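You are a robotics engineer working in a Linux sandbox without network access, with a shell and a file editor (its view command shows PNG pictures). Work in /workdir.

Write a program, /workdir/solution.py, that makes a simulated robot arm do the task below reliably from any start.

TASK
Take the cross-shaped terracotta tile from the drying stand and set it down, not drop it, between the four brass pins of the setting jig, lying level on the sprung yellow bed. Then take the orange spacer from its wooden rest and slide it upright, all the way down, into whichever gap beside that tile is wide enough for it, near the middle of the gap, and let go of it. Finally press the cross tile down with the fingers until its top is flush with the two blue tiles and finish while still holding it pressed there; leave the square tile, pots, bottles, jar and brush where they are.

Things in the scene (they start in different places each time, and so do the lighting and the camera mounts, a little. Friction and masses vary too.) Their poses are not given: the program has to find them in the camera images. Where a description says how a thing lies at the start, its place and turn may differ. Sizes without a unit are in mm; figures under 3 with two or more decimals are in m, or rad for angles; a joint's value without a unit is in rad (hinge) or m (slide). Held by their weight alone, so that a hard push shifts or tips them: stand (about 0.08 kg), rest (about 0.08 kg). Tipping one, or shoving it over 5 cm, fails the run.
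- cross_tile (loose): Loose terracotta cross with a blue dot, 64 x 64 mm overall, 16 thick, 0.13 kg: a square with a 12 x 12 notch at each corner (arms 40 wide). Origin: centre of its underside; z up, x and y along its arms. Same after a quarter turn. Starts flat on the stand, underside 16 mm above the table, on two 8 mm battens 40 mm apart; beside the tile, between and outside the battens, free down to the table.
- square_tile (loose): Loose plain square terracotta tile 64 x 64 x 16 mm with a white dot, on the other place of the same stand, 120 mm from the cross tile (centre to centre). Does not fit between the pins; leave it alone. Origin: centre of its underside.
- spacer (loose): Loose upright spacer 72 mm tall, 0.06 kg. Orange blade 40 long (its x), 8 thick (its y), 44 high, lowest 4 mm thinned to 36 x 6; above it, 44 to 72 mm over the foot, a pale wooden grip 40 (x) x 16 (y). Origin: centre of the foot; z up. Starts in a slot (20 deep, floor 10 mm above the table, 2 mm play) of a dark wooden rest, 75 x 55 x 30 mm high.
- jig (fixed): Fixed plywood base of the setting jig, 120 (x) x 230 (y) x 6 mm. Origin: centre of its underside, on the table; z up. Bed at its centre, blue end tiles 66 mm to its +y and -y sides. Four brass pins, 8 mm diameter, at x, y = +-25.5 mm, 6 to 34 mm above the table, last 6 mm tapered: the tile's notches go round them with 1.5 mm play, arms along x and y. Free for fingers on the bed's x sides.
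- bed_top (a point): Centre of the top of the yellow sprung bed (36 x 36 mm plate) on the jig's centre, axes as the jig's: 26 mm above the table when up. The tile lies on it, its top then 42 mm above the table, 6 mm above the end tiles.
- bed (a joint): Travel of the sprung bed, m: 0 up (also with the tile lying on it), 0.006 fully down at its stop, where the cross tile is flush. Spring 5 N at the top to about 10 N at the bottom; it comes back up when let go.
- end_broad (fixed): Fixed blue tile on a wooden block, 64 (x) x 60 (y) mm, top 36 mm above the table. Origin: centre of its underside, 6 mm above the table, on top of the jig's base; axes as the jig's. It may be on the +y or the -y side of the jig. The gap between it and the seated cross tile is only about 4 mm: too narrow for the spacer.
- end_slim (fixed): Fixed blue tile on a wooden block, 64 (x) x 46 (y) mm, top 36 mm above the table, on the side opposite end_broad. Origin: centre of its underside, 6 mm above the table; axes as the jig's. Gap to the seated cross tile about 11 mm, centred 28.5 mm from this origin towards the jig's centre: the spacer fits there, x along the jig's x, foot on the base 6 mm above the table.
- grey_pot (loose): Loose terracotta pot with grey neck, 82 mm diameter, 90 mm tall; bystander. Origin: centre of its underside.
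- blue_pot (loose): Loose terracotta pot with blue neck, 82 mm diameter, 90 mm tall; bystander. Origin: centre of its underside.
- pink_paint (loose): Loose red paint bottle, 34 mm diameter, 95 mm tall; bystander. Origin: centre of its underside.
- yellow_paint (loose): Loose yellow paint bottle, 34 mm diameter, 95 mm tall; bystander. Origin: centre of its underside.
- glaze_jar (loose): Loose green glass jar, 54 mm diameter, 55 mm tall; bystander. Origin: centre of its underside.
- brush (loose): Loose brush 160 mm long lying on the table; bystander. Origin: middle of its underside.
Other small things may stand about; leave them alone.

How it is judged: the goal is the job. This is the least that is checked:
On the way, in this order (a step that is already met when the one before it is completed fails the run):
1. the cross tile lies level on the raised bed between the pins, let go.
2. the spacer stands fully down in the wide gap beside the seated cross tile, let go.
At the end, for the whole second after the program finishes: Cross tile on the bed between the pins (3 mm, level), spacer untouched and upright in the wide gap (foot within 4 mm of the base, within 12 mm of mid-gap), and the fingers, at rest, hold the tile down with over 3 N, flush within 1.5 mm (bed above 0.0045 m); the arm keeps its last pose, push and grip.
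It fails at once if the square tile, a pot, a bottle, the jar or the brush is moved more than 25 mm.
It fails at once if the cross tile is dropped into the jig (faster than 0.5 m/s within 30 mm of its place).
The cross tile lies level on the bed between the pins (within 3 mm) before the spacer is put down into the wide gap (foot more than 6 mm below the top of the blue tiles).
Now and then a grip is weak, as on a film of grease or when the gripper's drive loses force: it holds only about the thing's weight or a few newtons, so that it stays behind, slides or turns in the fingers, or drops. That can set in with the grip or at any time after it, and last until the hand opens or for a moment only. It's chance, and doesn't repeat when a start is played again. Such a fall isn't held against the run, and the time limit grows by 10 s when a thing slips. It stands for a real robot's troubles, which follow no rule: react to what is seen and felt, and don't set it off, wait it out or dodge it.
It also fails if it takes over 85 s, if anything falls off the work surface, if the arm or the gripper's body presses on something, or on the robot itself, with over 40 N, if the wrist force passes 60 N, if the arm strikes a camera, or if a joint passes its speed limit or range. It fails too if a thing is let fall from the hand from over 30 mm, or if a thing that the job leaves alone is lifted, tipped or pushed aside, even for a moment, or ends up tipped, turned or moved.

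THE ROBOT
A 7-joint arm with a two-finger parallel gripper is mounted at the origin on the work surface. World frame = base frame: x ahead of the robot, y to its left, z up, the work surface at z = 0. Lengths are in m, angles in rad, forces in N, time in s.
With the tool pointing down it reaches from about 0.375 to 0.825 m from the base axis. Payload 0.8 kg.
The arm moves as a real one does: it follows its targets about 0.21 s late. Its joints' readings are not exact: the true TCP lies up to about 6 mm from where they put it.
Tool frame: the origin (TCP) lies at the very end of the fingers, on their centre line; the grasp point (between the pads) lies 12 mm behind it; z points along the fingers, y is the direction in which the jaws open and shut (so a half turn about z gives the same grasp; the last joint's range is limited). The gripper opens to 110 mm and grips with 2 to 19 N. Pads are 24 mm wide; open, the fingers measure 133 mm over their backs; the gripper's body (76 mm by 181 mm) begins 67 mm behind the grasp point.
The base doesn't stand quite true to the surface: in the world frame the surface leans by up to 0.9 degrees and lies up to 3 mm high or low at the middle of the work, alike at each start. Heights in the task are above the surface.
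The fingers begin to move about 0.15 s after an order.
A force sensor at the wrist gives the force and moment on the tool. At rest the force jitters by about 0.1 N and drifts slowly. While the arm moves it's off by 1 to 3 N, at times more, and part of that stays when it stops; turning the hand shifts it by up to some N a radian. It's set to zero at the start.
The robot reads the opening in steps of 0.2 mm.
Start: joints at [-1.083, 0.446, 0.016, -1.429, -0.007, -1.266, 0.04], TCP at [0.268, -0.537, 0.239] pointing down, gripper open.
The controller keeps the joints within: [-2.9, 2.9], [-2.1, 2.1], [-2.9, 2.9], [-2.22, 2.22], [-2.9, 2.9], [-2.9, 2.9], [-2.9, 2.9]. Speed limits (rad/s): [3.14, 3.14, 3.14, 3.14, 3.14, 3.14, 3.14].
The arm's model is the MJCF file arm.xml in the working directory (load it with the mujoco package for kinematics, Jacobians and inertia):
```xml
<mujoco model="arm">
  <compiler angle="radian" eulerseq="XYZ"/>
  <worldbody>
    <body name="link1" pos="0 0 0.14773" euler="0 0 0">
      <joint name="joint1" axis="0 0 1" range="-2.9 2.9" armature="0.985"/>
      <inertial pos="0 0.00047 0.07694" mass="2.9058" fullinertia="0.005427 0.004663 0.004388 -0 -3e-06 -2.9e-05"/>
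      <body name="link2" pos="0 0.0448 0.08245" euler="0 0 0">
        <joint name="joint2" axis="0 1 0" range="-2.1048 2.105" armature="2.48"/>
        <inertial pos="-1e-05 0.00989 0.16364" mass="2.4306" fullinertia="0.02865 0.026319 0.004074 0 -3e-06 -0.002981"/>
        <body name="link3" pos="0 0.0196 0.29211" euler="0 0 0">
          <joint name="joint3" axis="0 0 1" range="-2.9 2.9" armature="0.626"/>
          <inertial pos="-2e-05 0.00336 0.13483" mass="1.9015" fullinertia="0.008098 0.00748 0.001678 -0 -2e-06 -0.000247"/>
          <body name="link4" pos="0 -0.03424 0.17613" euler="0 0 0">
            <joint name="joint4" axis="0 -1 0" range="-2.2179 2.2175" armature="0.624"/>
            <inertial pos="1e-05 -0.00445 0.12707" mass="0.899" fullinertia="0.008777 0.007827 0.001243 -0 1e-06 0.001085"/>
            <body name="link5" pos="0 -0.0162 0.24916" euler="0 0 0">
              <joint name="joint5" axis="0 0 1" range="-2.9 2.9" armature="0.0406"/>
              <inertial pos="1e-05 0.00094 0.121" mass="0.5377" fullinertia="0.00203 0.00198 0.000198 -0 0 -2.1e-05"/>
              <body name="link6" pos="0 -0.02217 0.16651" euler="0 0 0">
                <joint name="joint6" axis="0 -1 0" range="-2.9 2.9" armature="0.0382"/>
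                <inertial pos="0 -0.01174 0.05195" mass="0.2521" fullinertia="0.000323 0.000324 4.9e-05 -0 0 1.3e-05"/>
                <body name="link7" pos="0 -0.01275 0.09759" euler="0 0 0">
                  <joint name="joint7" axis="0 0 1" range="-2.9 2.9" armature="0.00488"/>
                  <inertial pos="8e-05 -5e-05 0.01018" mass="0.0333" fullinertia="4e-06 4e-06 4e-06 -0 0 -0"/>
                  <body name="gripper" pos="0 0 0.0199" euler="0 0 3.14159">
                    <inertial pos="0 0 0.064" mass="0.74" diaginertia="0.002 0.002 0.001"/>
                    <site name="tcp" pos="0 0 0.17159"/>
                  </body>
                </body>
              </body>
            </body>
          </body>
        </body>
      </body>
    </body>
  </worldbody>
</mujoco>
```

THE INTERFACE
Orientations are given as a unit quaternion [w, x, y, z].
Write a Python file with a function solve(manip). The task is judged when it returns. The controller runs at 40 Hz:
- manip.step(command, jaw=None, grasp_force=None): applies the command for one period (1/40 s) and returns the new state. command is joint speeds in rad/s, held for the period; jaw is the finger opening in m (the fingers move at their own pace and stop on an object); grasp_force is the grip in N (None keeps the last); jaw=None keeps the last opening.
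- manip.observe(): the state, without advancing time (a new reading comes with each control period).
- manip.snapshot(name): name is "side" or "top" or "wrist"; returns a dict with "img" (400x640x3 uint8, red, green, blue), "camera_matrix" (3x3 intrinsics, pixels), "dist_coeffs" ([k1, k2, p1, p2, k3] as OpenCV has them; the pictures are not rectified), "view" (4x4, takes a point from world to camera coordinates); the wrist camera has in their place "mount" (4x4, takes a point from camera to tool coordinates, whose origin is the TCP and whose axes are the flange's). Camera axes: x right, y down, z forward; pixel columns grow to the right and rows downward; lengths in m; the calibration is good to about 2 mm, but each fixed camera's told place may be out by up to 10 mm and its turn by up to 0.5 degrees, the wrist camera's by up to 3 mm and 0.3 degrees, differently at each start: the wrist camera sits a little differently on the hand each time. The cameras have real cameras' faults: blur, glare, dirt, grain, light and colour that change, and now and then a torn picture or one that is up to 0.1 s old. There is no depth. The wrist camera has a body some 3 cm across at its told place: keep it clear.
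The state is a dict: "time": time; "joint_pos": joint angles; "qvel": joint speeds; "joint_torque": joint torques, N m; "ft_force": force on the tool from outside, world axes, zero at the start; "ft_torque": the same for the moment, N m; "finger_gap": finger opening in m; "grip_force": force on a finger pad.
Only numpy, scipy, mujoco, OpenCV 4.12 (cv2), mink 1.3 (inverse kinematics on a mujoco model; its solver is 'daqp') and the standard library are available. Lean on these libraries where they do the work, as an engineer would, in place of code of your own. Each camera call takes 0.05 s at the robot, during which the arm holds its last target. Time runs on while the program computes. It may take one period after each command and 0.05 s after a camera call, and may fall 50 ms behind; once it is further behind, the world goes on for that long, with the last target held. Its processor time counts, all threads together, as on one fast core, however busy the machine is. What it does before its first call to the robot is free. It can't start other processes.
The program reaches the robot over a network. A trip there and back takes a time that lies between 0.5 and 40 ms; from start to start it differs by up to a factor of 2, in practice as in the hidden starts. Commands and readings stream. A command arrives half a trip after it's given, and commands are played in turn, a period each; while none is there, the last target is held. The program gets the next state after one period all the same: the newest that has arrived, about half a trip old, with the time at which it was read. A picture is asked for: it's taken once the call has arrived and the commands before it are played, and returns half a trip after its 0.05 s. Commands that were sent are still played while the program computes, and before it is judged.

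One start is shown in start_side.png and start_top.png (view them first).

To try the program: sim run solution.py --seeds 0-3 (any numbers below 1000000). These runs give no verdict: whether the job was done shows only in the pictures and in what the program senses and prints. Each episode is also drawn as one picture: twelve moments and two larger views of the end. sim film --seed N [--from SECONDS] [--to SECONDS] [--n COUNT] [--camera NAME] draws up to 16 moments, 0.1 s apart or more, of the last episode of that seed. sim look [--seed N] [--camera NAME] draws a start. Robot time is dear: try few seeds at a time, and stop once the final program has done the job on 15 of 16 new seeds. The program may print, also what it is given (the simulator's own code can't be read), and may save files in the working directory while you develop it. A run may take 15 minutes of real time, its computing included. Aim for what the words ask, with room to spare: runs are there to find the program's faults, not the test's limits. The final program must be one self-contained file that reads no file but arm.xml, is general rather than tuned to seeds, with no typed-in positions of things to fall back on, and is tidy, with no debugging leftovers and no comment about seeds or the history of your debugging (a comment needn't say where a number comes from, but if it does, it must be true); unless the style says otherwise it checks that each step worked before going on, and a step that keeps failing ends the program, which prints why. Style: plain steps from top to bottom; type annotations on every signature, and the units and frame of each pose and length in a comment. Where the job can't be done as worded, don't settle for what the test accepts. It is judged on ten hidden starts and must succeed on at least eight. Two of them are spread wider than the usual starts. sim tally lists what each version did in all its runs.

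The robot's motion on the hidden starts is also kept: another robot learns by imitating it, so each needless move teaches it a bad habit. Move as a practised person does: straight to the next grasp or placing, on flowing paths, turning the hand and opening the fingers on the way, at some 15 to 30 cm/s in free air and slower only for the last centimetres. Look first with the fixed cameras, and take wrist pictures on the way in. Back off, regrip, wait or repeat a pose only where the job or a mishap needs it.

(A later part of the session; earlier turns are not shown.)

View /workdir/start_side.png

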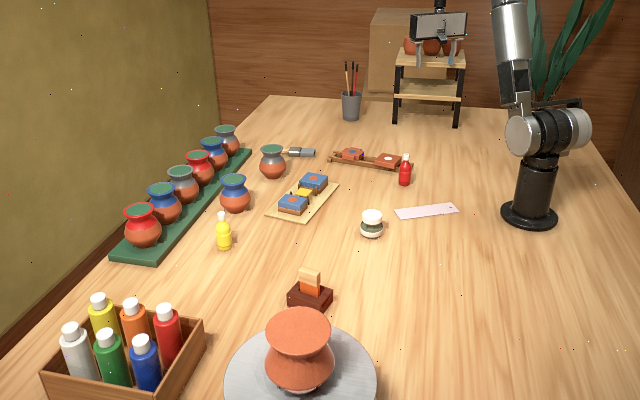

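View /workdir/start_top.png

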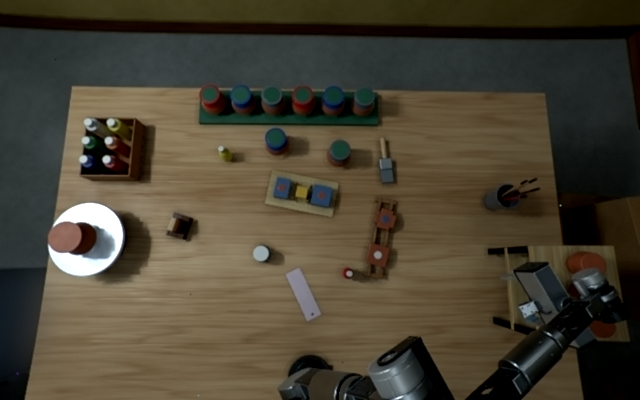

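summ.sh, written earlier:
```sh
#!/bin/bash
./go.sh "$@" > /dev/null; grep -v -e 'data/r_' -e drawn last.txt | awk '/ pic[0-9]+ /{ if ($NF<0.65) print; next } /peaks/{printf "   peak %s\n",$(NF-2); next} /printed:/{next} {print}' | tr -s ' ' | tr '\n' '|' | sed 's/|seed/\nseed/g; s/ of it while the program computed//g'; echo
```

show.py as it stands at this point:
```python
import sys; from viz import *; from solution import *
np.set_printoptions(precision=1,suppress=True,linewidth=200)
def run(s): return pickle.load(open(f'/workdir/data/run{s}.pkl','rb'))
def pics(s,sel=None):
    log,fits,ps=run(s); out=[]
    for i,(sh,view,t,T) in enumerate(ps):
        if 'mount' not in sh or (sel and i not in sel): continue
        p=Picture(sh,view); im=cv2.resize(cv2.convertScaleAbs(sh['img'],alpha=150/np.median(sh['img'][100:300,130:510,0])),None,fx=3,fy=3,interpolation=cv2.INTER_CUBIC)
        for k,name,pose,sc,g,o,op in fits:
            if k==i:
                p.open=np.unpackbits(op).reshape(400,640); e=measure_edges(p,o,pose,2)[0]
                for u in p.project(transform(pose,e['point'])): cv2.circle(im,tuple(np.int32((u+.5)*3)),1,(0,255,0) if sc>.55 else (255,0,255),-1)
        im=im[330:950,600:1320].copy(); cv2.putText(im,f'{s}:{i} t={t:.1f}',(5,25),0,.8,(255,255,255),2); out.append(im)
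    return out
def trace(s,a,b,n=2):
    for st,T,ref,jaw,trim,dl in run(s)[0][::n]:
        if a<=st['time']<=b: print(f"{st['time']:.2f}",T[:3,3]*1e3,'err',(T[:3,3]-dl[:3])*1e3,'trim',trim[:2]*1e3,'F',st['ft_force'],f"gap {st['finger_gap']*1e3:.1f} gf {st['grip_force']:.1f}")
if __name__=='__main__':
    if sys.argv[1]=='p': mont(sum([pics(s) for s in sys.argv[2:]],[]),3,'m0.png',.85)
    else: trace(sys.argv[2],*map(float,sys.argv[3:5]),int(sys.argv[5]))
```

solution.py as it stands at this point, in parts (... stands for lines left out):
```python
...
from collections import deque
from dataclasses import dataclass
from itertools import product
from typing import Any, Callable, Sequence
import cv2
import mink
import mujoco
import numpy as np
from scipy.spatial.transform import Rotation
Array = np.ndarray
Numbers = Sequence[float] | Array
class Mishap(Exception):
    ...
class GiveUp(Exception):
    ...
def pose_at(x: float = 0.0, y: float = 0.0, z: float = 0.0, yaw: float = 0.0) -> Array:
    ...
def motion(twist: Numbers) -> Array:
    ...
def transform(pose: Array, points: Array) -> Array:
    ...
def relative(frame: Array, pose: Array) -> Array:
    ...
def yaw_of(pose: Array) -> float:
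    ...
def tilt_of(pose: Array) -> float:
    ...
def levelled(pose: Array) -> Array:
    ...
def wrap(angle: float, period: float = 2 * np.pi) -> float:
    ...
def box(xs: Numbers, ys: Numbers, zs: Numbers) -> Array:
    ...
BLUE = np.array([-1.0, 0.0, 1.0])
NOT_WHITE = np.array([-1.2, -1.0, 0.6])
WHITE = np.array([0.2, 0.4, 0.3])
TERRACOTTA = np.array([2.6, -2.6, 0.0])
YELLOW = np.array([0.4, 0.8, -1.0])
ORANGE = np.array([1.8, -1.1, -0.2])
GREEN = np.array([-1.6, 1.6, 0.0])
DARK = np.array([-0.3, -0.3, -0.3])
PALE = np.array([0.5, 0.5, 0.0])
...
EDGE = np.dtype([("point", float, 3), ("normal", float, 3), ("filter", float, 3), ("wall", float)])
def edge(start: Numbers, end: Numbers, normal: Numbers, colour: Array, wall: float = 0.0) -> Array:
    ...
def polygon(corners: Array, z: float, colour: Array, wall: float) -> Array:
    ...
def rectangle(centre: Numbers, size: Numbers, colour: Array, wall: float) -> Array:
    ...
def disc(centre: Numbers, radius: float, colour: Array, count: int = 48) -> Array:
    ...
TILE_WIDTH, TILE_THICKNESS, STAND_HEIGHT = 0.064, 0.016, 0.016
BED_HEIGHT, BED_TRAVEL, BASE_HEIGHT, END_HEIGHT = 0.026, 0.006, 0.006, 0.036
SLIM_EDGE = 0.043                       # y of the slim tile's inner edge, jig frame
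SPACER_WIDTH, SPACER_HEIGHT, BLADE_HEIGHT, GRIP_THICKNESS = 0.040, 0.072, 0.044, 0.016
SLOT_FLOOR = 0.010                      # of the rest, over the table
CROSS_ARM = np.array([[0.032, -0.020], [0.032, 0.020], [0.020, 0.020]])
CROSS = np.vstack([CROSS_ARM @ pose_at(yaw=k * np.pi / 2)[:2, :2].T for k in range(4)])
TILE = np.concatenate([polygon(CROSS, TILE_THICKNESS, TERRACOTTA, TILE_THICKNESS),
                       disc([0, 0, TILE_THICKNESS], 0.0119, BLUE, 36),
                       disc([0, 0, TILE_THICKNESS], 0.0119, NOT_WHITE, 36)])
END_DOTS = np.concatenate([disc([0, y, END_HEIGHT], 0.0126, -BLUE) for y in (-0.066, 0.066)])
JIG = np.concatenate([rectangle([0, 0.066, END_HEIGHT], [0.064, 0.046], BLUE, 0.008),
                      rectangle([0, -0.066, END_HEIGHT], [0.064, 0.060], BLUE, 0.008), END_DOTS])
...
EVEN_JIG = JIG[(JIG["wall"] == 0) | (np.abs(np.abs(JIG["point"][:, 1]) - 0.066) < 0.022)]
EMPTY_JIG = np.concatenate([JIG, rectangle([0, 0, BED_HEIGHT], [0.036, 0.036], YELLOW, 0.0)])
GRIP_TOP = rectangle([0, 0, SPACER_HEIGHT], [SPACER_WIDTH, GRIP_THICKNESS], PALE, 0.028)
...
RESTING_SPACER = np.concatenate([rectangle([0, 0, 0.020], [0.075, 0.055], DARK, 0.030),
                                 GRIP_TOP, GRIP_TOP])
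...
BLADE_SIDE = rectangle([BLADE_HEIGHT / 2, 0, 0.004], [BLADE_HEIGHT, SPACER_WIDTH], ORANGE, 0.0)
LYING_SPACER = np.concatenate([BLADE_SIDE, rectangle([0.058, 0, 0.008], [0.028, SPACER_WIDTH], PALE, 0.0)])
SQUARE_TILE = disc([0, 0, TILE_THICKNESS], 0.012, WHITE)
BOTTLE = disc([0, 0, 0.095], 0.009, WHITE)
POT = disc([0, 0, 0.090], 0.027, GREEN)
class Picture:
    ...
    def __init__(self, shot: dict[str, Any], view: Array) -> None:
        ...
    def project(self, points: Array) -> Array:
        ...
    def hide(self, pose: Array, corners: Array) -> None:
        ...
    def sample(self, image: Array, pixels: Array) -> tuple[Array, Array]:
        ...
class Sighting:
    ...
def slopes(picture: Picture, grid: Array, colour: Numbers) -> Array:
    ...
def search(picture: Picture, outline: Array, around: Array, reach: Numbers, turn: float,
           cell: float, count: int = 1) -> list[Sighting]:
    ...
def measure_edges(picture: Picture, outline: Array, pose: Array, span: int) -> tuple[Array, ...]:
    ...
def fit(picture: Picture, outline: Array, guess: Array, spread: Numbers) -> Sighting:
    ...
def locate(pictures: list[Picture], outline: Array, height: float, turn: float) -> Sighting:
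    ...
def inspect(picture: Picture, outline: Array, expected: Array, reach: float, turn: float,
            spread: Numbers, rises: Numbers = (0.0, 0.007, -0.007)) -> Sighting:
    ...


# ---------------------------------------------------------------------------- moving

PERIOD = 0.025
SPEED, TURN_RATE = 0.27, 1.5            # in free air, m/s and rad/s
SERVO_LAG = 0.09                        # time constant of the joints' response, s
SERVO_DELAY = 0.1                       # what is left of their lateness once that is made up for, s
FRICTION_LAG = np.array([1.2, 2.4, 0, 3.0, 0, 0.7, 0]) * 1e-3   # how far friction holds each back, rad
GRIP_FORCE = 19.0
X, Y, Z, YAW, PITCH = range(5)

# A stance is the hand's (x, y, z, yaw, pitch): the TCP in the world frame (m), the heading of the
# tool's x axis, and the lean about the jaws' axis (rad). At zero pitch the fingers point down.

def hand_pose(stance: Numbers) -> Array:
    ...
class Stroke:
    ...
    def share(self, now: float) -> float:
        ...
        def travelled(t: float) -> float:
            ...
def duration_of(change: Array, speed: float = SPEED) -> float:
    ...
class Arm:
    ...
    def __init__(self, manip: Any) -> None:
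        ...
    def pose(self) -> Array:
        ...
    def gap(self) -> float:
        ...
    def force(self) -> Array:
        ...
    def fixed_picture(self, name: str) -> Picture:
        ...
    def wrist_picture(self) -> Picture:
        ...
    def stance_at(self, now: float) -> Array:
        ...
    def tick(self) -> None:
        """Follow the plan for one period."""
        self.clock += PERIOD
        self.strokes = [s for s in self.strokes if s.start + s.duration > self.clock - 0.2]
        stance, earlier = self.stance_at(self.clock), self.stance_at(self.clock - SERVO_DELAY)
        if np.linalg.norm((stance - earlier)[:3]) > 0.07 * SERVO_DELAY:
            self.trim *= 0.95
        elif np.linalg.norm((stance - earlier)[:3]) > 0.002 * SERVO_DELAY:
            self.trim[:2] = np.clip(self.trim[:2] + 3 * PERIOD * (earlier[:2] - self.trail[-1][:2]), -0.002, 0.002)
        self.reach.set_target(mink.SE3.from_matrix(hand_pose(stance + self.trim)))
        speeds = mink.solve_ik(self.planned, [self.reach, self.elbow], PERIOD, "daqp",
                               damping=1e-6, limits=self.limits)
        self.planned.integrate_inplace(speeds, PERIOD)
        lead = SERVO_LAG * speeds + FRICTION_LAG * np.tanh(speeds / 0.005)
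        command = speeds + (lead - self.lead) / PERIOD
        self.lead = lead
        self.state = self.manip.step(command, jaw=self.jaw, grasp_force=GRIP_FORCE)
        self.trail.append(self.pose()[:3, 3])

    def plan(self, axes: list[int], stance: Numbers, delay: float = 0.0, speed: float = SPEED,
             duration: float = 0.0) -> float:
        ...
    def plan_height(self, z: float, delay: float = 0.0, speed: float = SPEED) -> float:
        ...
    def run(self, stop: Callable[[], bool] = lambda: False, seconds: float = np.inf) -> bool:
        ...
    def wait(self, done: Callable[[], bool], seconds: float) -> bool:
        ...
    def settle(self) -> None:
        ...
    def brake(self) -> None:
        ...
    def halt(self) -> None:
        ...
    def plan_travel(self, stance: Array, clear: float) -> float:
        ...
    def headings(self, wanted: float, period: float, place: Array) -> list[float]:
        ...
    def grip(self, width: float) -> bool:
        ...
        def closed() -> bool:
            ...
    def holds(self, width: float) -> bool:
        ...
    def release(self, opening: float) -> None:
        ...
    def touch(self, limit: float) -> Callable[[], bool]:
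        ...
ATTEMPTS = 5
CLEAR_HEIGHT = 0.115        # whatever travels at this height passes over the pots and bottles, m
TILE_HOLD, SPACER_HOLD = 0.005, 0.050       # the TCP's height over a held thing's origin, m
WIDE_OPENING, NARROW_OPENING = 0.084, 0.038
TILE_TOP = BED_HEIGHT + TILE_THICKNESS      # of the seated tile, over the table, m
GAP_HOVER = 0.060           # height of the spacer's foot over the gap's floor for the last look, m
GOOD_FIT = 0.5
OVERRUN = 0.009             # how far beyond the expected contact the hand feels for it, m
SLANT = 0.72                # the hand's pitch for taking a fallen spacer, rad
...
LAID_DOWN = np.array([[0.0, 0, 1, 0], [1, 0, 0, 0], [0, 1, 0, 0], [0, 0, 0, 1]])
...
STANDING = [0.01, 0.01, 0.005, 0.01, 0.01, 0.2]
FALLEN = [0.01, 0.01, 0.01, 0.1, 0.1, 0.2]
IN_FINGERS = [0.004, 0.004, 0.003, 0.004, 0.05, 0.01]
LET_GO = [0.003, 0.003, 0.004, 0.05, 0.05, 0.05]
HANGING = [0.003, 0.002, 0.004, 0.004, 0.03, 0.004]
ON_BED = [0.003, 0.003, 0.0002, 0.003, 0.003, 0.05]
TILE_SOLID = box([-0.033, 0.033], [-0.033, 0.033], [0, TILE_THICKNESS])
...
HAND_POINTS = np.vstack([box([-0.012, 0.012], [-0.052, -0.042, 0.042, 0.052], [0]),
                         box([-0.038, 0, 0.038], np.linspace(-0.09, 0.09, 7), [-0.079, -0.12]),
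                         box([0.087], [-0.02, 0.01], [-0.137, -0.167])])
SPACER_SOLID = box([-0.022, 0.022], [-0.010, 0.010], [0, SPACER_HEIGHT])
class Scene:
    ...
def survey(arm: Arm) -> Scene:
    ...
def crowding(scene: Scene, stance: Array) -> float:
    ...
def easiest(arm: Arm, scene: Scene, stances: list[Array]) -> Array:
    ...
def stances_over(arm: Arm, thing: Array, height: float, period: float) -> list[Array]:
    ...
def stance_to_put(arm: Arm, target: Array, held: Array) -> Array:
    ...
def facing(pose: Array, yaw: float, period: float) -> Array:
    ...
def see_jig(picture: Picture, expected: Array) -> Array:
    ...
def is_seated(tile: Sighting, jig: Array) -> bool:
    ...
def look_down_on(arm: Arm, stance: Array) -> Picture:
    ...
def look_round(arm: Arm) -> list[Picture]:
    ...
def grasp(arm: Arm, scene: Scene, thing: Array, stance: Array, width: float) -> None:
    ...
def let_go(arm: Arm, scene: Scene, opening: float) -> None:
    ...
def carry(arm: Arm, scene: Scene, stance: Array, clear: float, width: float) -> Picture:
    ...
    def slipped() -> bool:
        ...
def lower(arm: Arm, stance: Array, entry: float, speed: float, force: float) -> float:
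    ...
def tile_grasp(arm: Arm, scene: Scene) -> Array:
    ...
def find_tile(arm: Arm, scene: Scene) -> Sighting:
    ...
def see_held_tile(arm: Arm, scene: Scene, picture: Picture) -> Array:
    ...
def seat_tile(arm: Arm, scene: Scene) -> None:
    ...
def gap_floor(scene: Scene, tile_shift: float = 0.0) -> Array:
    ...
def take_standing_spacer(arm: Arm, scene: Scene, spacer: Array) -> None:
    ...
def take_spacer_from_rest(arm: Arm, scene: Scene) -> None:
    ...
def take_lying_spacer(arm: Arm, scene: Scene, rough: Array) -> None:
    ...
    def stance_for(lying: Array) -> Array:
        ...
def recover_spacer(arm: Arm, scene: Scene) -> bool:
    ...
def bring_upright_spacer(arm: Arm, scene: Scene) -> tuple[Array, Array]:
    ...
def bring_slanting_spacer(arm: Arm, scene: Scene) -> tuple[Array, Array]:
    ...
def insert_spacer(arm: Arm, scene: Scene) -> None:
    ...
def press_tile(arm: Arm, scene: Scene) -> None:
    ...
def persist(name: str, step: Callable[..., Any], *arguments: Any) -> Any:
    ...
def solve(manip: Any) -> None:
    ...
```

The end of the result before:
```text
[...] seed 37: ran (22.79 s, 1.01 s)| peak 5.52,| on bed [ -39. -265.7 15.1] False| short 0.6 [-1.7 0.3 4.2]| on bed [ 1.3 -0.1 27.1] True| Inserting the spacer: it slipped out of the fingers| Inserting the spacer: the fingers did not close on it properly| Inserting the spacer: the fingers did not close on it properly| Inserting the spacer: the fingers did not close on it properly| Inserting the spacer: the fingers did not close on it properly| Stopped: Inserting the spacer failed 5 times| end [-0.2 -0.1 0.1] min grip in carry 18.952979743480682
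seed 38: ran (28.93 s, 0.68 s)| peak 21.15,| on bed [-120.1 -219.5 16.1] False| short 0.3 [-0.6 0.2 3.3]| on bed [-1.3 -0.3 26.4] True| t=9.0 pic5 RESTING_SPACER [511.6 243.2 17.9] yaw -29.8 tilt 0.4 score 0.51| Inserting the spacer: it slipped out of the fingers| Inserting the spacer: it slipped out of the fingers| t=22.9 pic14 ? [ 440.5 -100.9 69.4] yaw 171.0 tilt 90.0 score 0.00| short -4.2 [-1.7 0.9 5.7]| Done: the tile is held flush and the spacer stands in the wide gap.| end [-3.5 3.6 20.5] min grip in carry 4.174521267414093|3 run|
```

```bash
cd /workdir; python - <<'E'
from show import *
for s in (33,37,38):
    t=run(s)[2][3][2]; print(s)
    for st,T,ref,jaw,trim,dl in run(s)[0][::3]:
        if t-.1<=st['time']<=t+1.3: print(f"  {st['time']:.2f} z {T[2,3]*1e3:.1f}",(T[:2,3]-ref[:2])*1e3,st['ft_force'],end='\n')
mont(pics(33,[9,10])+pics(34,[10,11])+pics(36,[6,9])+pics(37,[6])+pics(38,[5]),4,'m0.png',.66)
E
ls -t pics | grep film | head -5
```

View /workdir/pics/m0.png

```text
33
  6.06 z 62.3 [0.3 1.6] [-0.8  0.  -3. ]
  6.13 z 61.6 [-0.   1.3] [-0.4 -0.3 -2.4]
  6.26 z 61.6 [0.  0.6] [-0.3 -0.6 -1.9]
  6.33 z 61.6 [-0.2 -1.2] [-0.8 -0.4 -1.6]
  6.41 z 59.2 [-0.2 -2.9] [-0.9 -0.8 -0.7]
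  6.48 z 52.4 [-0.3 -3.2] [-0.7 -0.5 -0.7]
  6.56 z 44.5 [-1.1 -2.5] [-0.2  1.1 -2.2]
  6.63 z 39.5 [-1.9 -1.8] [-0.1  0.2 -2.3]
  6.71 z 37.0 [-1.5 -0.9] [-0.   0.1 -2.1]
  6.78 z 35.3 [-1.3 -0.1] [-0.2 -0.6 -1.6]
  6.86 z 33.9 [-1.2  0.4] [-0.2  0.4 -1.9]
  6.93 z 33.1 [-1.2  0.4] [-2.  -0.1  2.3]
  7.01 z 33.2 [0.1 0.6] [-1.2 -0.4  1.8]
  7.08 z 33.1 [1.  0.8] [-1.  -0.2  2.5]
  7.16 z 32.9 [1.5 0.8] [-0.2 -0.3 -0.3]
  7.28 z 32.9 [1.5 0.8] [-0.4 -0.3 -0.4]
  7.36 z 32.9 [1.5 0.8] [-0.3 -0.5 -0.2]
  7.43 z 34.0 [0.3 0.5] [-0.8 -0.3 -2.2]
37
  5.78 z 63.1 [1.6 1. ] [-0.   0.5 -1.5]
  5.86 z 62.7 [0.9 1. ] [-0.   0.1 -1.1]
  5.98 z 62.7 [1.1 0.2] [-0.1  0.4 -1.1]
  6.06 z 62.2 [ 1.9 -2.3] [-0.1  0.4 -0.6]
  6.13 z 58.6 [ 1.9 -5.1] [-0.3 -0.3 -0.7]
  6.21 z 51.1 [ 0.  -4.2] [-0.3  0.2 -1. ]
  6.28 z 42.8 [-2.4 -2. ] [ 0.   0.5 -2.6]
  6.36 z 37.6 [-3.2 -1. ] [-0.1  0.6 -1.9]
  6.43 z 35.1 [-2.5 -0.2] [ 0.  -0.1 -0.9]
  6.51 z 33.1 [-2.1  0.3] [ 0.6  0.2 -1.2]
  6.58 z 31.7 [-1.7  0.4] [-0.5  0.2 -1.3]
  6.66 z 31.4 [0.1 0.4] [ 0.6 -0.1 -1.5]
  6.73 z 31.0 [1.3 0.3] [-0.8 -0.4 -0.8]
  6.81 z 30.4 [1.3 0.3] [-2.6  0.1  3.9]
  6.88 z 30.0 [1.4 0.3] [-4.1  0.1  3.4]
  6.96 z 30.0 [1.7 0.2] [-1.6 -1.2  0.7]
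  7.03 z 30.0 [2.6 0.3] [-0.1 -0.1 -0.1]
  7.16 z 30.0 [2.5 0.4] [ 0.1  0.5 -0. ]
38
  5.59 z 62.0 [ 1.2 -0.4] [-0.3  0.2 -0.6]
  5.67 z 61.6 [ 0.6 -0.4] [-0.1  0.7 -1.2]
  5.84 z 61.6 [ 0.7 -0.4] [-0.1  0.9 -0.8]
  5.92 z 61.2 [ 0.7 -0.2] [ 0.3  0.6 -0.8]
  5.99 z 58.8 [0.7 0.3] [ 0.4  1.3 -0.7]
  6.07 z 52.2 [-0.2  0.5] [-0.8  0.5 -1. ]
  6.14 z 44.7 [-1.7  0.6] [-0.9 -0.4 -1.3]
  6.22 z 39.8 [-2.5  0.6] [-0.4 -0.  -1.4]
  6.29 z 37.3 [-1.9  0.5] [ 0.1 -0.3 -1.2]
  6.37 z 35.4 [-1.5  0.5] [ 0.3 -0.1 -1. ]
  6.44 z 34.0 [-1.4  0.4] [-0.1 -0.1 -0.8]
  6.52 z 33.1 [-1.   0.4] [-0.4 -0.2 -0.7]
  6.59 z 32.7 [0.4 0.3] [ 0.1 -0.1 -1.2]
  6.67 z 32.0 [1.  0.3] [-0.9  0.2  3.5]
  6.74 z 31.6 [1.3 0.1] [-1.2  0.7  3.3]
  6.82 z 31.5 [ 1.4 -0.1] [-0.3  0.  -0.5]
  6.89 z 31.5 [ 1.4 -0.5] [-0.1 -0.1 -0.3]
film_72_38.png
film_72_37.png
film_72_36.png
film_69_34.png
film_69_33.png
```

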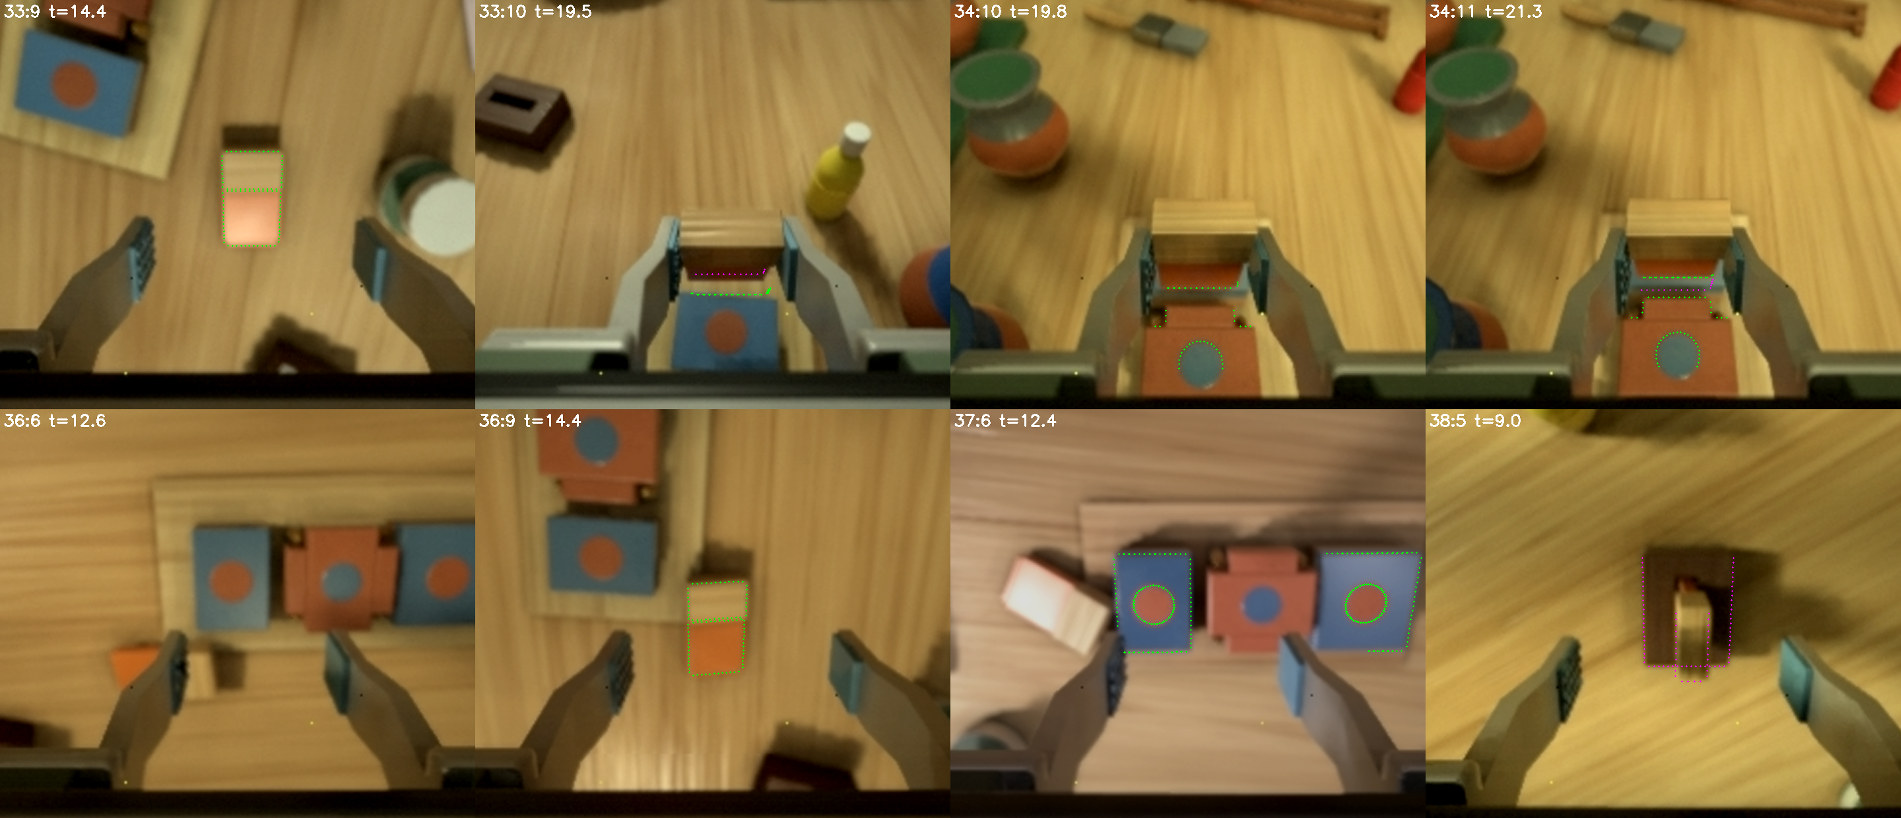

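```bash
cd /workdir; cat > idn2.py <<'E'
import pickle,glob,numpy as np,mujoco,mink
from solution import *
from scipy.optimize import least_squares, differential_evolution
np.set_printoptions(precision=4,suppress=True,linewidth=200)
m=mujoco.MjModel.from_xml_path('arm.xml')
def replay(s):
    log=pickle.load(open(f'data/run{s}.pkl','rb'))[0]
    c=mink.Configuration(m); c.update(log[0][0]['joint_pos']); task=mink.FrameTask('tcp','site',1.,.3); el=mink.PostureTask(m,cost=[0,0,.002,0,0,0,0]); el.set_target(c.q)
    Q=[];V=[]
    for l in log:
        task.set_target(mink.SE3.from_matrix(hand_pose(l[2]))); v=mink.solve_ik(c,[task,el],.025,'daqp',damping=1e-6); c.integrate_inplace(v,.025); Q.append(c.q.copy());V.append(v)
    return log,np.array(Q),np.array(V)
for s in (14,20):
    log,Q,V=replay(s); ps=pickle.load(open(f'data/run{s}.pkl','rb'))[2]; t0=ps[3][2]
    for i,l in enumerate(log):
        if t0-.7<l[0]['time']<t0+1.3 and i%2==0: print(f"{l[0]['time']:.2f} z{l[1][2,3]*1e3:.0f}",((l[0]['joint_pos']-Q[i-4])*1e3)[[0,1,3,5]].round(1),'v',V[i-4][[0,1,3,5]].round(3),'tq',l[0]['joint_torque'][[1,3]].round(1))
E
python idn2.py
```

```text
5.37 z122 [-1.2 -5.3 -2.   0.2] v [ 0.401  0.223  0.375 -0.152] tq [-12.8   9.8]
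5.42 z123 [-1.1 -5.3 -2.2  0.4] v [ 0.38   0.224  0.38  -0.156] tq [-13.7   9.6]
5.47 z122 [-0.8 -5.2 -2.1  0.7] v [ 0.338  0.211  0.359 -0.148] tq [-14.7   9.3]
5.52 z122 [-0.2 -4.9 -1.8  1.1] v [ 0.283  0.185  0.316 -0.13 ] tq [-14.7   8.8]
5.57 z122 [ 0.5 -4.4 -0.9  1.9] v [ 0.221  0.175  0.235 -0.061] tq [-12.8   8.1]
5.62 z119 [ 1.2 -4.1  1.   0.9] v [0.158 0.193 0.118 0.074] tq [-11.4   6.7]
5.67 z113 [ 1.7 -3.8  2.1  0.7] v [ 0.1    0.225 -0.006  0.231] tq [-10.7   5.5]
5.72 z105 [ 2.  -3.3  5.6 -0.5] v [ 0.05   0.258 -0.107  0.365] tq [-12.5   1.9]
5.77 z94 [ 2.1 -3.   8.4 -2. ] v [ 0.015  0.275 -0.16   0.436] tq [-14.2   2.3]
5.82 z83 [ 2.  -2.5  8.2 -3.9] v [ 0.001  0.257 -0.152  0.41 ] tq [-17.1   3.6]
5.87 z73 [ 2.  -1.4  6.5 -4.6] v [-0.     0.203 -0.109  0.312] tq [-19.9   4.5]
5.92 z66 [ 2.   0.2  4.5 -4. ] v [-0.     0.125 -0.063  0.188] tq [-21.2   4.6]
5.97 z61 [ 2.1  1.6  2.4 -2.8] v [-0.     0.05  -0.024  0.074] tq [-20.8   4.7]
6.02 z60 [ 2.1  2.1  1.4 -1.2] v [-0.     0.005 -0.002  0.007] tq [-19.3   4.4]
6.12 z60 [ 2.   2.   1.5 -0. ] v [-0. -0. -0.  0.] tq [-22.8   4.4]
6.17 z60 [2.1 2.  1.5 0. ] v [-0. -0. -0.  0.] tq [-23.2   4.4]
6.22 z60 [2.1 1.9 1.5 0.3] v [-0.     0.003  0.     0.002] tq [-19.9   4.7]
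6.27 z60 [1.9 0.6 1.4 0.8] v [-0.006  0.04   0.003  0.037] tq [-13.    5.4]
6.32 z59 [ 1.6 -1.6  1.1  0.9] v [-0.013  0.097  0.006  0.091] tq [-10.7   5.7]
6.37 z56 [ 1.2 -2.7  0.9  0.5] v [-0.015  0.138  0.001  0.136] tq [-12.8   4.6]
6.42 z51 [ 0.7 -2.5  1.3 -0.2] v [-0.009  0.131 -0.012  0.144] tq [-16.3   3.2]
6.47 z47 [ 0.2 -1.   1.7 -0.4] v [-0.002  0.091 -0.022  0.113] tq [-18.2   3. ]
6.52 z43 [-0.   0.6  1.  -0.4] v [ 0.001  0.052 -0.02   0.072] tq [-18.2   3.5]
6.57 z41 [ 0.   1.6 -0.   0.1] v [ 0.     0.04  -0.016  0.056] tq [-17.2   3.5]
6.62 z39 [ 0.   1.7 -0.7  0.2] v [ 0.     0.039 -0.015  0.054] tq [-16.6   3.5]
6.67 z38 [ 0.   1.6 -1.1  0.3] v [-0.     0.033 -0.012  0.045] tq [-16.5   3.4]
6.72 z37 [ 0.   1.6 -1.4  0.4] v [-0.     0.024 -0.009  0.033] tq [-16.5   3.4]
6.77 z36 [ 0.   1.7 -1.5  0.5] v [-0.     0.017 -0.006  0.023] tq [-16.5   3.4]
6.82 z35 [ 0.   1.7 -1.5  0.6] v [-0.     0.014 -0.005  0.019] tq [-16.1   3.3]
6.87 z35 [ 0.   1.6 -1.5  0.7] v [ 0.     0.016 -0.006  0.021] tq [-15.9   3.2]
6.92 z34 [ 0.   1.5 -1.5  0.7] v [ 0.     0.018 -0.006  0.024] tq [-15.9   3.2]
6.97 z34 [ 0.   1.5 -1.6  0.7] v [-0.     0.019 -0.007  0.026] tq [-15.9   3.3]
7.02 z33 [ 0.1  1.3 -1.4  0.1] v [-0.     0.019 -0.007  0.026] tq [-14.4   2.8]
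7.07 z33 [ 0.   0.8 -1.1 -0.2] v [-0.     0.019 -0.007  0.026] tq [-13.2   2.6]
7.12 z33 [ 0.   0.1 -0.8 -0.6] v [-0.     0.019 -0.007  0.026] tq [-14.9   3.1]
7.17 z33 [ 0.   0.2 -0.8 -0.3] v [-0.    -0.003  0.001 -0.003] tq [-16.7   3.7]
7.22 z33 [ 0.   0.3 -0.9  0.5] v [ 0.    -0.001  0.    -0.001] tq [-16.9   3.9]
7.27 z33 [ 0.   0.4 -0.9  0.6] v [ 0.  0.  0. -0.] tq [-17.1   4.1]
5.04 z122 [-2.7 -5.4 -0.9 -0. ] v [ 0.499  0.187  0.281 -0.095] tq [-8.9  9.3]
5.09 z122 [-2.7 -5.4 -1.   0.2] v [ 0.472  0.191  0.289 -0.098] tq [-9.6  9.1]
5.14 z122 [-2.4 -5.4 -1.   0.4] v [ 0.419  0.181  0.276 -0.095] tq [-10.5   8.8]
5.19 z122 [-1.7 -5.1 -0.7  0.8] v [ 0.349  0.16   0.244 -0.084] tq [-10.4   8.4]
5.24 z122 [-0.9 -4.8 -0.1  1.6] v [ 0.272  0.161  0.177 -0.016] tq [-8.1  7.6]
5.29 z119 [ 0.1 -4.8  1.4  0.8] v [0.194 0.199 0.074 0.125] tq [-6.1  6.5]
5.34 z113 [ 0.8 -4.7  2.7  0.5] v [ 0.121  0.253 -0.037  0.29 ] tq [-6.   3.9]
5.39 z105 [ 1.4 -4.6  6.8 -0.5] v [ 0.061  0.306 -0.126  0.433] tq [-7.7  1.2]
5.44 z95 [ 1.8 -4.6  8.9 -2.3] v [ 0.018  0.335 -0.171  0.506] tq [-9.9  1.8]
5.49 z83 [ 1.7 -4.2  8.5 -4.4] v [ 0.002  0.315 -0.158  0.473] tq [-13.4   3.2]
5.54 z73 [ 1.7 -2.9  6.7 -5.2] v [ 0.     0.247 -0.113  0.36 ] tq [-16.6   4. ]
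5.59 z66 [ 1.7 -1.2  4.9 -4.7] v [ 0.     0.151 -0.065  0.216] tq [-17.9   4. ]
5.64 z62 [ 1.7  0.4  3.2 -3.2] v [-0.     0.06  -0.025  0.084] tq [-17.4   4. ]
5.69 z61 [ 1.7  1.2  2.1 -1.4] v [-0.     0.005 -0.002  0.007] tq [-15.4   3.7]
5.79 z61 [ 1.7  1.2  2.2 -0. ] v [-0. -0. -0.  0.] tq [-18.3   3.5]
5.84 z61 [1.7 1.2 2.2 0.1] v [-0. -0. -0.  0.] tq [-18.4   3.4]
5.89 z61 [1.6 1.1 2.1 0.4] v [ 0.003  0.003 -0.     0.003] tq [-14.4   2.7]
5.94 z61 [ 0.5 -0.2  1.9  1.1] v [ 0.044  0.046 -0.008  0.053] tq [-7.9  2.4]
5.99 z59 [-1.  -1.9  1.3  1.1] v [ 0.108  0.113 -0.017  0.131] tq [-6.6  2.3]
6.04 z55 [-2.2 -2.8  0.5  0.4] v [ 0.154  0.169 -0.023  0.192] tq [-8.6  2.5]
6.09 z49 [-2.5 -2.6 -0.4 -0.6] v [ 0.142  0.174 -0.022  0.197] tq [-12.3   2.7]
6.14 z44 [-1.8 -1.1 -1.4 -1. ] v [ 0.086  0.13  -0.02   0.15 ] tq [-15.1   2.9]
6.19 z40 [-0.5  0.8 -2.2 -0.8] v [ 0.025  0.075 -0.018  0.093] tq [-15.4   3. ]
6.24 z38 [ 0.4  2.  -2.5 -0.1] v [ 0.001  0.05  -0.016  0.066] tq [-14.    2.9]
6.29 z37 [ 0.5  2.1 -2.4  0.2] v [ 0.     0.049 -0.016  0.065] tq [-13.1   2.8]
6.34 z35 [ 0.5  1.9 -2.3  0.3] v [ 0.     0.042 -0.013  0.055] tq [-12.9   2.7]
6.39 z35 [ 0.5  1.7 -2.2  0.3] v [ 0.     0.032 -0.01   0.042] tq [-13.    2.6]
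6.44 z34 [ 0.5  1.7 -2.1  0.4] v [ 0.     0.022 -0.007  0.029] tq [-12.9   2.7]
6.49 z33 [ 0.5  1.7 -2.   0.6] v [ 0.     0.017 -0.005  0.022] tq [-12.6   2.6]
6.54 z33 [ 0.5  1.6 -1.8  0.8] v [ 0.     0.019 -0.006  0.024] tq [-12.3   2.5]
6.59 z32 [ 0.5  1.5 -1.8  0.7] v [ 0.     0.021 -0.006  0.028] tq [-12.3   2.5]
6.64 z32 [ 0.5  1.5 -1.8  0.7] v [ 0.     0.023 -0.007  0.03 ] tq [-12.3   2.5]
6.69 z31 [ 0.5  1.4 -1.7  0.4] v [ 0.     0.023 -0.007  0.03 ] tq [-11.9   2.2]
6.74 z31 [ 0.5  1.  -1.4 -0.3] v [ 0.     0.023 -0.007  0.03 ] tq [-10.2   2. ]
6.79 z30 [ 0.5  0.3 -1.1 -0.9] v [ 0.     0.023 -0.007  0.03 ] tq [-12.3   2.6]
6.84 z30 [ 0.5  0.4 -1.1 -0.5] v [-0.    -0.005  0.002 -0.007] tq [-14.6   3.2]
6.89 z30 [ 0.5  0.7 -1.1  0.6] v [ 0.    -0.001  0.    -0.002] tq [-14.7   3.5]
6.94 z30 [ 0.5  0.7 -1.1  0.6] v [ 0.  0.  0. -0.] tq [-14.8   3.7]
```

```bash
cd /workdir; cat > idn3.py <<'E'
exec(open('idn2.py').read().split('for s in (14')[0])
from scipy.signal import lfilter
FF=np.array([1.2,2.6,0,3.4,0,.7,0])*1e-3; dt=.005
for j in (0,1,3,5):
  out=[]
  for s in (1,3,5,7,15,18,20,23):
    log,Q,V=replay(s); t=np.array([l[0]['time'] for l in log]); q=np.array([l[0]['joint_pos'][j] for l in log])
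    C=(Q+.09*V+FF*np.tanh(V/.005))[:,j]; T=np.arange(t[0],t[-1],dt)
    ok=np.array([np.linalg.norm(l[0]['ft_force'])<3.5 for l in log])&(t>t[0]+.6)&(t<t[-1]-1.5)
    qq=np.interp(T,t,q); v=np.gradient(cv2.GaussianBlur(qq[:,None],(1,0),0,sigmaY=3)[:,0],dt); a=np.gradient(v,dt)
    ok&=np.abs(np.interp(t,T,v))>.008
    def res(p):
        d,tau,fr,b,mm,ti,off=p
        c=np.interp(T-d,t,C); k=np.exp(-dt/tau); qf=lfilter([1-k],[1,-k],c-c[0])+c[0]
        u=fr*np.tanh(v/.004)+b*v+mm*a; k=np.exp(-dt/ti); hp=u-lfilter([1-k],[1,-k],u)
        return (np.interp(t,T,qf-hp)+off-q)[ok]*1e3
    r=least_squares(res,[.1,.1,.002,.005,0,.7,0],bounds=([0,.01,-1,-1,-1,.05,-1],[.3,.3,1,1,1,5,1]),x_scale=[.01,.01,.001,.01,.001,.1,.001],loss='soft_l1',f_scale=.5)
    out.append(np.r_[r.x,np.median(abs(r.fun))])
  print(j+1,np.median(out,0),'\n   sd',np.std(out,0))
E
python idn3.py
```

```text
1 [ 0.116   0.0804  0.0019 -0.0009 -0.0015  3.2464  0.0001  0.3832] 
   sd [0.0063 0.006  0.0005 0.0027 0.0004 1.5321 0.0006 0.3464]
2 [ 0.      0.1797  0.0024  0.0549  0.0043  0.5146 -0.0015  0.9566] 
   sd [0.0473 0.0485 0.0006 0.023  0.0024 0.5846 0.0003 0.2001]
4 [0.0202 0.1899 0.0039 0.0475 0.0027 0.2885 0.0006 0.7282] 
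   sd [0.038  0.0417 0.0007 0.0254 0.0013 0.304  0.0003 0.1294]
6 [ 0.0385  0.1608  0.0008  0.0398  0.0005  0.1964 -0.      0.2244] 
   sd [0.0183 0.0192 0.0002 0.0152 0.0005 0.0916 0.0001 0.0537]
```

```bash
cd /workdir; python - <<'E'
s=open('part_task.py').read()
i=s.index('        stance, earlier = self'); j=s.index('        speeds = mink.solve_ik')
s=s[:i]+'        self.reach.set_target(mink.SE3.from_matrix(hand_pose(self.stance_at(self.clock))))\n'+s[j:]
s=''.join(l for l in s.splitlines(True) if 'self.trim' not in l and not l.startswith('SERVO_DELAY'))
s=s.replace('[1.2, 2.4, 0, 3.0, 0, 0.7, 0]','[0.8, 1.5, 0, 2.1, 0, 0.2, 0]')
open('part_task.py','w').write(s)
E
cat > trk.py <<'E'
from show import *
for s in sys.argv[1:]:
    log,fits,ps=run(s); o=f'{s}: '
    for w,zs in ((.064,(10,6,3,1)),(.016,(36,30,20,10,2))):
        L=[l for l in log if l[3]==0 and abs(l[0]['finger_gap']-w)<.002 and l[0]['grip_force']>10]; z0=L[-1][1][2,3]
        for dz in zs:
            l=[l for l in L if l[1][2,3]>z0+dz*1e-3][-1]; o+=str((l[1][:2,3]-L[-1][2][:2])*1e3)
        o+='  |  '
    print(o)
E
./summ.sh 40-43; python trk.py 40 41 42 43; python trk.py 15 18 20 23
```

```text
seed 40: ran (18.45 s, 0.35 s)| peak 16.86,| on bed [ 83.3 -194.4 17. ] False| short -0.5 [-0.1 -0.4 3.2]| on bed [-1.1 -0.8 25. ] True| on bed [-1. -0.3 26. ] True| short -0.2 [-0.6 0. 4.2]| Done: the tile is held flush and the spacer stands in the wide gap.| end [-4.1 3.1 16. ] min grip in carry 18.975047171115875
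seed 41: ran (18.33 s, 0.38 s)| peak 16.82,| on bed [ -45.2 -350. 22.5] False| short 0.4 [-0.9 0.4 3.4]| on bed [-1.3 -0.4 26.7] True| on bed [-1.3 -0.7 26. ] True| short -1.2 [-1.5 -0.3 7.7]| Done: the tile is held flush and the spacer stands in the wide gap.| end [-5.9 0.5 16.3] min grip in carry 18.989360332489014
seed 42: ran (17.89 s, 0.41 s)| peak 16.47,| on bed [ -66.9 -227.1 17.7] False| short 0.4 [-0.9 -0.4 3.5]| on bed [-0.3 -0.1 25.8] True| on bed [ 0.3 -0.6 26. ] True| short -2.9 [-1.2 0.8 10.9]| Done: the tile is held flush and the spacer stands in the wide gap.| end [-3.9 -1. 16. ] min grip in carry 12.606459707021713
seed 43: ran (18.81 s, 0.4 s)| peak 14.64,| on bed [-134.8 -287.7 18.9] False| short 0.7 [-1.4 0.3 3. ]| on bed [ 1.1 -0.1 26.9] True| on bed [ 1.4 -0. 26. ] True| short -1.3 [-1.8 0.2 4.9]| Done: the tile is held flush and the spacer stands in the wide gap.| end [-5.4 -1.7 13.8] min grip in carry 18.98155778646469|4 run|
40: [-1.9 -2.5][ 0.4 -0.1][1.8 0. ][ 1.2 -0. ]  |  [-0.5 -0.3][-0.5 -0.3][-0.7 -0.3][-0.8 -0.3][-0.6 -0.3]  |  
41: [-0.6  0. ][ 0.3 -0. ][1.8 0.1][1.3 0.1]  |  [-0.4 -0.1][-0.6 -0. ][-0.7 -0. ][-0.8 -0.1][-0.5 -0. ]  |  
42: [-0.8 -1.7][-1.4 -0.1][-0.8 -0.2][-0.5 -0.2]  |  [-0.5 -0.2][-0.6 -0.1][-0.8 -0. ][-0.9 -0.2][-0.4 -0.3]  |  
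43: [-1.9  0.2][-1.4 -0.2][-0.2 -0.1][0.7 0. ]  |  [-0.4 -0.3][-0.5 -0.2][-0.7 -0.1][-0.8 -0.1][-0.5 -0.1]  |  
15: [ 0.1 -0.1][-1.2 -0.1][-1.3 -0.1][-1.1 -0.1]  |  [-1.4 -0.8][-1.3 -0.6][-1.6 -0.5][-1.6  0.1][-1.7  0.1]  |  
18: [-0.7 -1.4][-1.6 -1.1][-1.3 -0.9][-1.  -0.5]  |  [-1.   0.4][-1.2  0.1][-1.3 -0.3][-1.4 -0.4][-1.2 -0.3]  |  
20: [-1.5 -0.9][-1.8  0.2][-1.5  0.2][-1.1  0.2]  |  [-1.2 -0.3][-1.3 -0.3][-1.6 -0.3][-1.7 -0.4][-1.3 -0.4]  |  
23: [-1.  -1.6][-0.1  0. ][1.1 0.5][0.3 0.2]  |  [-0.9 -0.8][-1.1 -0.6][-1.3 -0.6][-1.4 -0.7][-1.2 -0.5]  |
```

```bash
cd /workdir; cat > held.py <<'E'
from show import *
for s in sys.argv[1:]:
    log,fits,ps=run(s); F=[f for f in fits if f[1]=='TILE']; a=[f for f in F if f[0]==F[0][0]][-1]; b=[f for f in F if f[0]>a[0]][0]
    tool=lambda i:np.linalg.inv(ps[i][1])@np.linalg.inv(ps[i][0]['mount'])
    R=[f for f in fits if f[1]=='RESTING_SPACER'][-1]; J=[f for f in fits if f[1]=='JIG'][-1]
    print(s,'tile',a[2][:3,3]*1e3,round(a[3],2),'held',relative(tool(b[0]),b[2])[:3,3]*1e3,'jig',J[2][:3,3]*1e3,'rest',R[2][:3,3]*1e3,round(R[3],2))
E
python held.py 30 31 32 36 37 38 40 41 42 43; python show.py t 42 3.3 5 3 | cut -c1-28,62-
```

```bash
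cd /workdir; python -c "
import cv2,numpy as np
cv2.imwrite('pics/m1.png',np.hstack([cv2.imread(f'pics/{n}.png')[675:,:] for n in ('film_69_34','film_72_38')])[:,:])"
```

View /workdir/pics/m1.png

```text
30 tile [ 554.4 -323.7   17.1] 0.96 held [-0.2  0.8  4.4] jig [614.8 -13.3   2.9] rest [427.4 391.3  15.3] 0.78
31 tile [ 478.2 -239.7   17. ] 1.0 held [1.7 2.9 3.1] jig [609.5   3.9   6. ] rest [588.2 309.7  15.7] 0.67
32 tile [ 393.8 -299.1   16.3] 0.98 held [1.2 0.4 2.3] jig [587.5 100.8   6.8] rest [441.7 226.6  18.1] 0.75
36 tile [ 593.5 -389.6   17. ] 0.98 held [1.5 1.8 2.5] jig [530.9 -48.3   1.3] rest [392.2 216.1  13.3] 0.75
37 tile [ 462.  -299.9   15.1] 0.99 held [0.1 0.1 3.3] jig [474.7 -25.3   1.2] rest [409.3 240.7  12. ] 0.78
38 tile [ 337.5 -284.2   16.1] 1.0 held [0.9 1.2 3.3] jig [438.  -56.8   2.7] rest [511.6 243.2  17.9] 0.51
40 tile [ 583.6 -228.5   17. ] 1.0 held [ 0.6 -1.3  4.4] jig [563.5  -5.3   2.9] rest [405.5 233.5  12.4] 0.68
41 tile [ 546.1 -308.7   22.5] 0.98 held [0.4 0.6 5.5] jig [546.7  45.    8.1] rest [452.7 283.9  16.9] 0.73
42 tile [ 483.1 -303.6   17.7] 0.95 held [ 0.6 -0.5  3.9] jig [530.6 -61.    3.4] rest [555.7 265.1  16.8] 0.8
43 tile [ 535.8 -265.3   18.9] 1.0 held [0.3 0.6 3.8] jig [629.2  39.9   6.6] rest [363.4 303.4  14.2] 0.74
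3.36 [ 482.3 -303.4   21.7]  F [ 0.3 -0.  -0. ] gap 84.0 gf 0.0
3.43 [ 482.3 -303.4   21.7]  F [0.3 0.1 0.2] gap 80.8 gf 0.0
3.51 [ 482.3 -303.4   21.7]  F [0.3 0.3 0.1] gap 72.0 gf 0.0
3.58 [ 482.3 -303.5   21.7]  F [ 0.  -0.3  0.6] gap 63.8 gf 19.0
3.66 [ 482.3 -303.4   21.7]  F [ 0.1 -0.3  0.7] gap 63.8 gf 19.0
3.73 [ 482.3 -303.4   21.7]  F [ 0.1 -0.2  0.5] gap 63.8 gf 19.0
3.81 [ 482.1 -303.3   22.2]  F [ 0.8 -0.3 -1.8] gap 63.8 gf 19.0
3.88 [ 480.9 -302.6   26. ]  F [ 0.5 -0.5 -2.7] gap 63.8 gf 19.0
3.96 [ 481.  -302.7   36.5]  F [ 0.4 -0.9 -2.1] gap 63.8 gf 19.0
4.03 [ 481.6 -303.3   53.1]  F [-0.6 -0.4 -2.6] gap 63.8 gf 19.0
4.11 [ 482.2 -303.7   73.1]  F [-0.7  0.  -0.6] gap 63.8 gf 19.0
4.18 [ 483.1 -303.9   93. ]  F [-1.1 -0.9 -1.8] gap 63.8 gf 19.0
4.26 [ 484.4 -302.1  108.8] [ 0.2 -1.1 -1.6] gap 63.8 gf 19.0
4.33 [ 486.1 -296.3  118.2] [-0.4 -0.5 -1.6] gap 63.8 gf 19.0
4.41 [ 490.7 -286.8  123.3] [ 1.7 -2.  -1.9] gap 63.8 gf 19.0
4.48 [ 493.9 -271.4  123.9] [ 0.8 -0.7 -1.8] gap 63.8 gf 19.0
4.56 [ 497.3 -252.2  123.2] [ 0.7  1.  -1.1] gap 63.8 gf 19.0
4.63 [ 501.2 -232.   122.8] [ 1.  -0.8 -0.8] gap 63.8 gf 19.0
4.71 [ 505.4 -211.9  122.7] [ 0.5 -0.5 -2.4] gap 63.8 gf 19.0
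4.78 [ 509.5 -191.8  122.7] [ 0.8  0.6 -2. ] gap 63.8 gf 19.0
4.86 [ 513.7 -171.9  122.7] [ 1.2 -0.3 -0.7] gap 63.8 gf 19.0
4.93 [ 517.8 -151.9  122.7] [-1.2  0.5 -2.1] gap 63.8 gf 19.0
```

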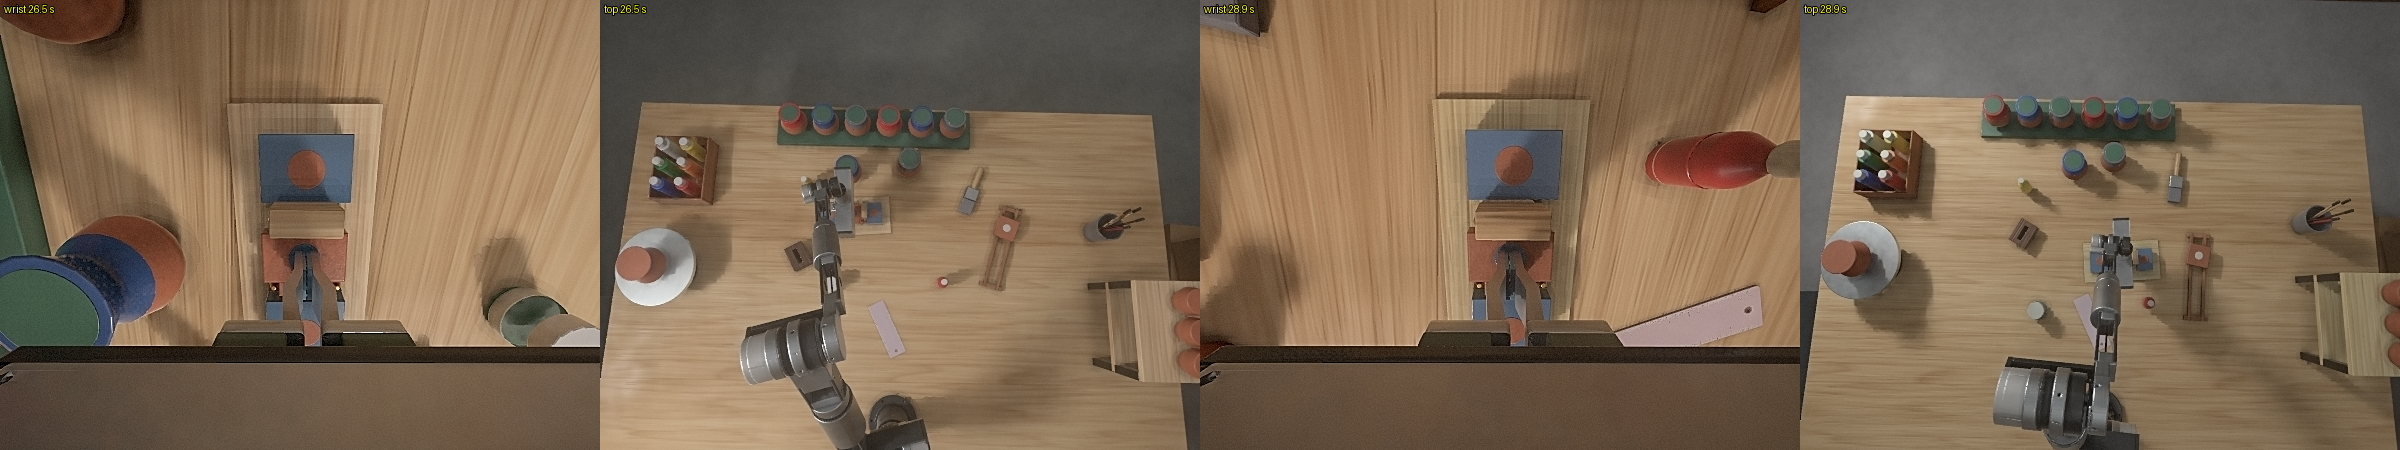

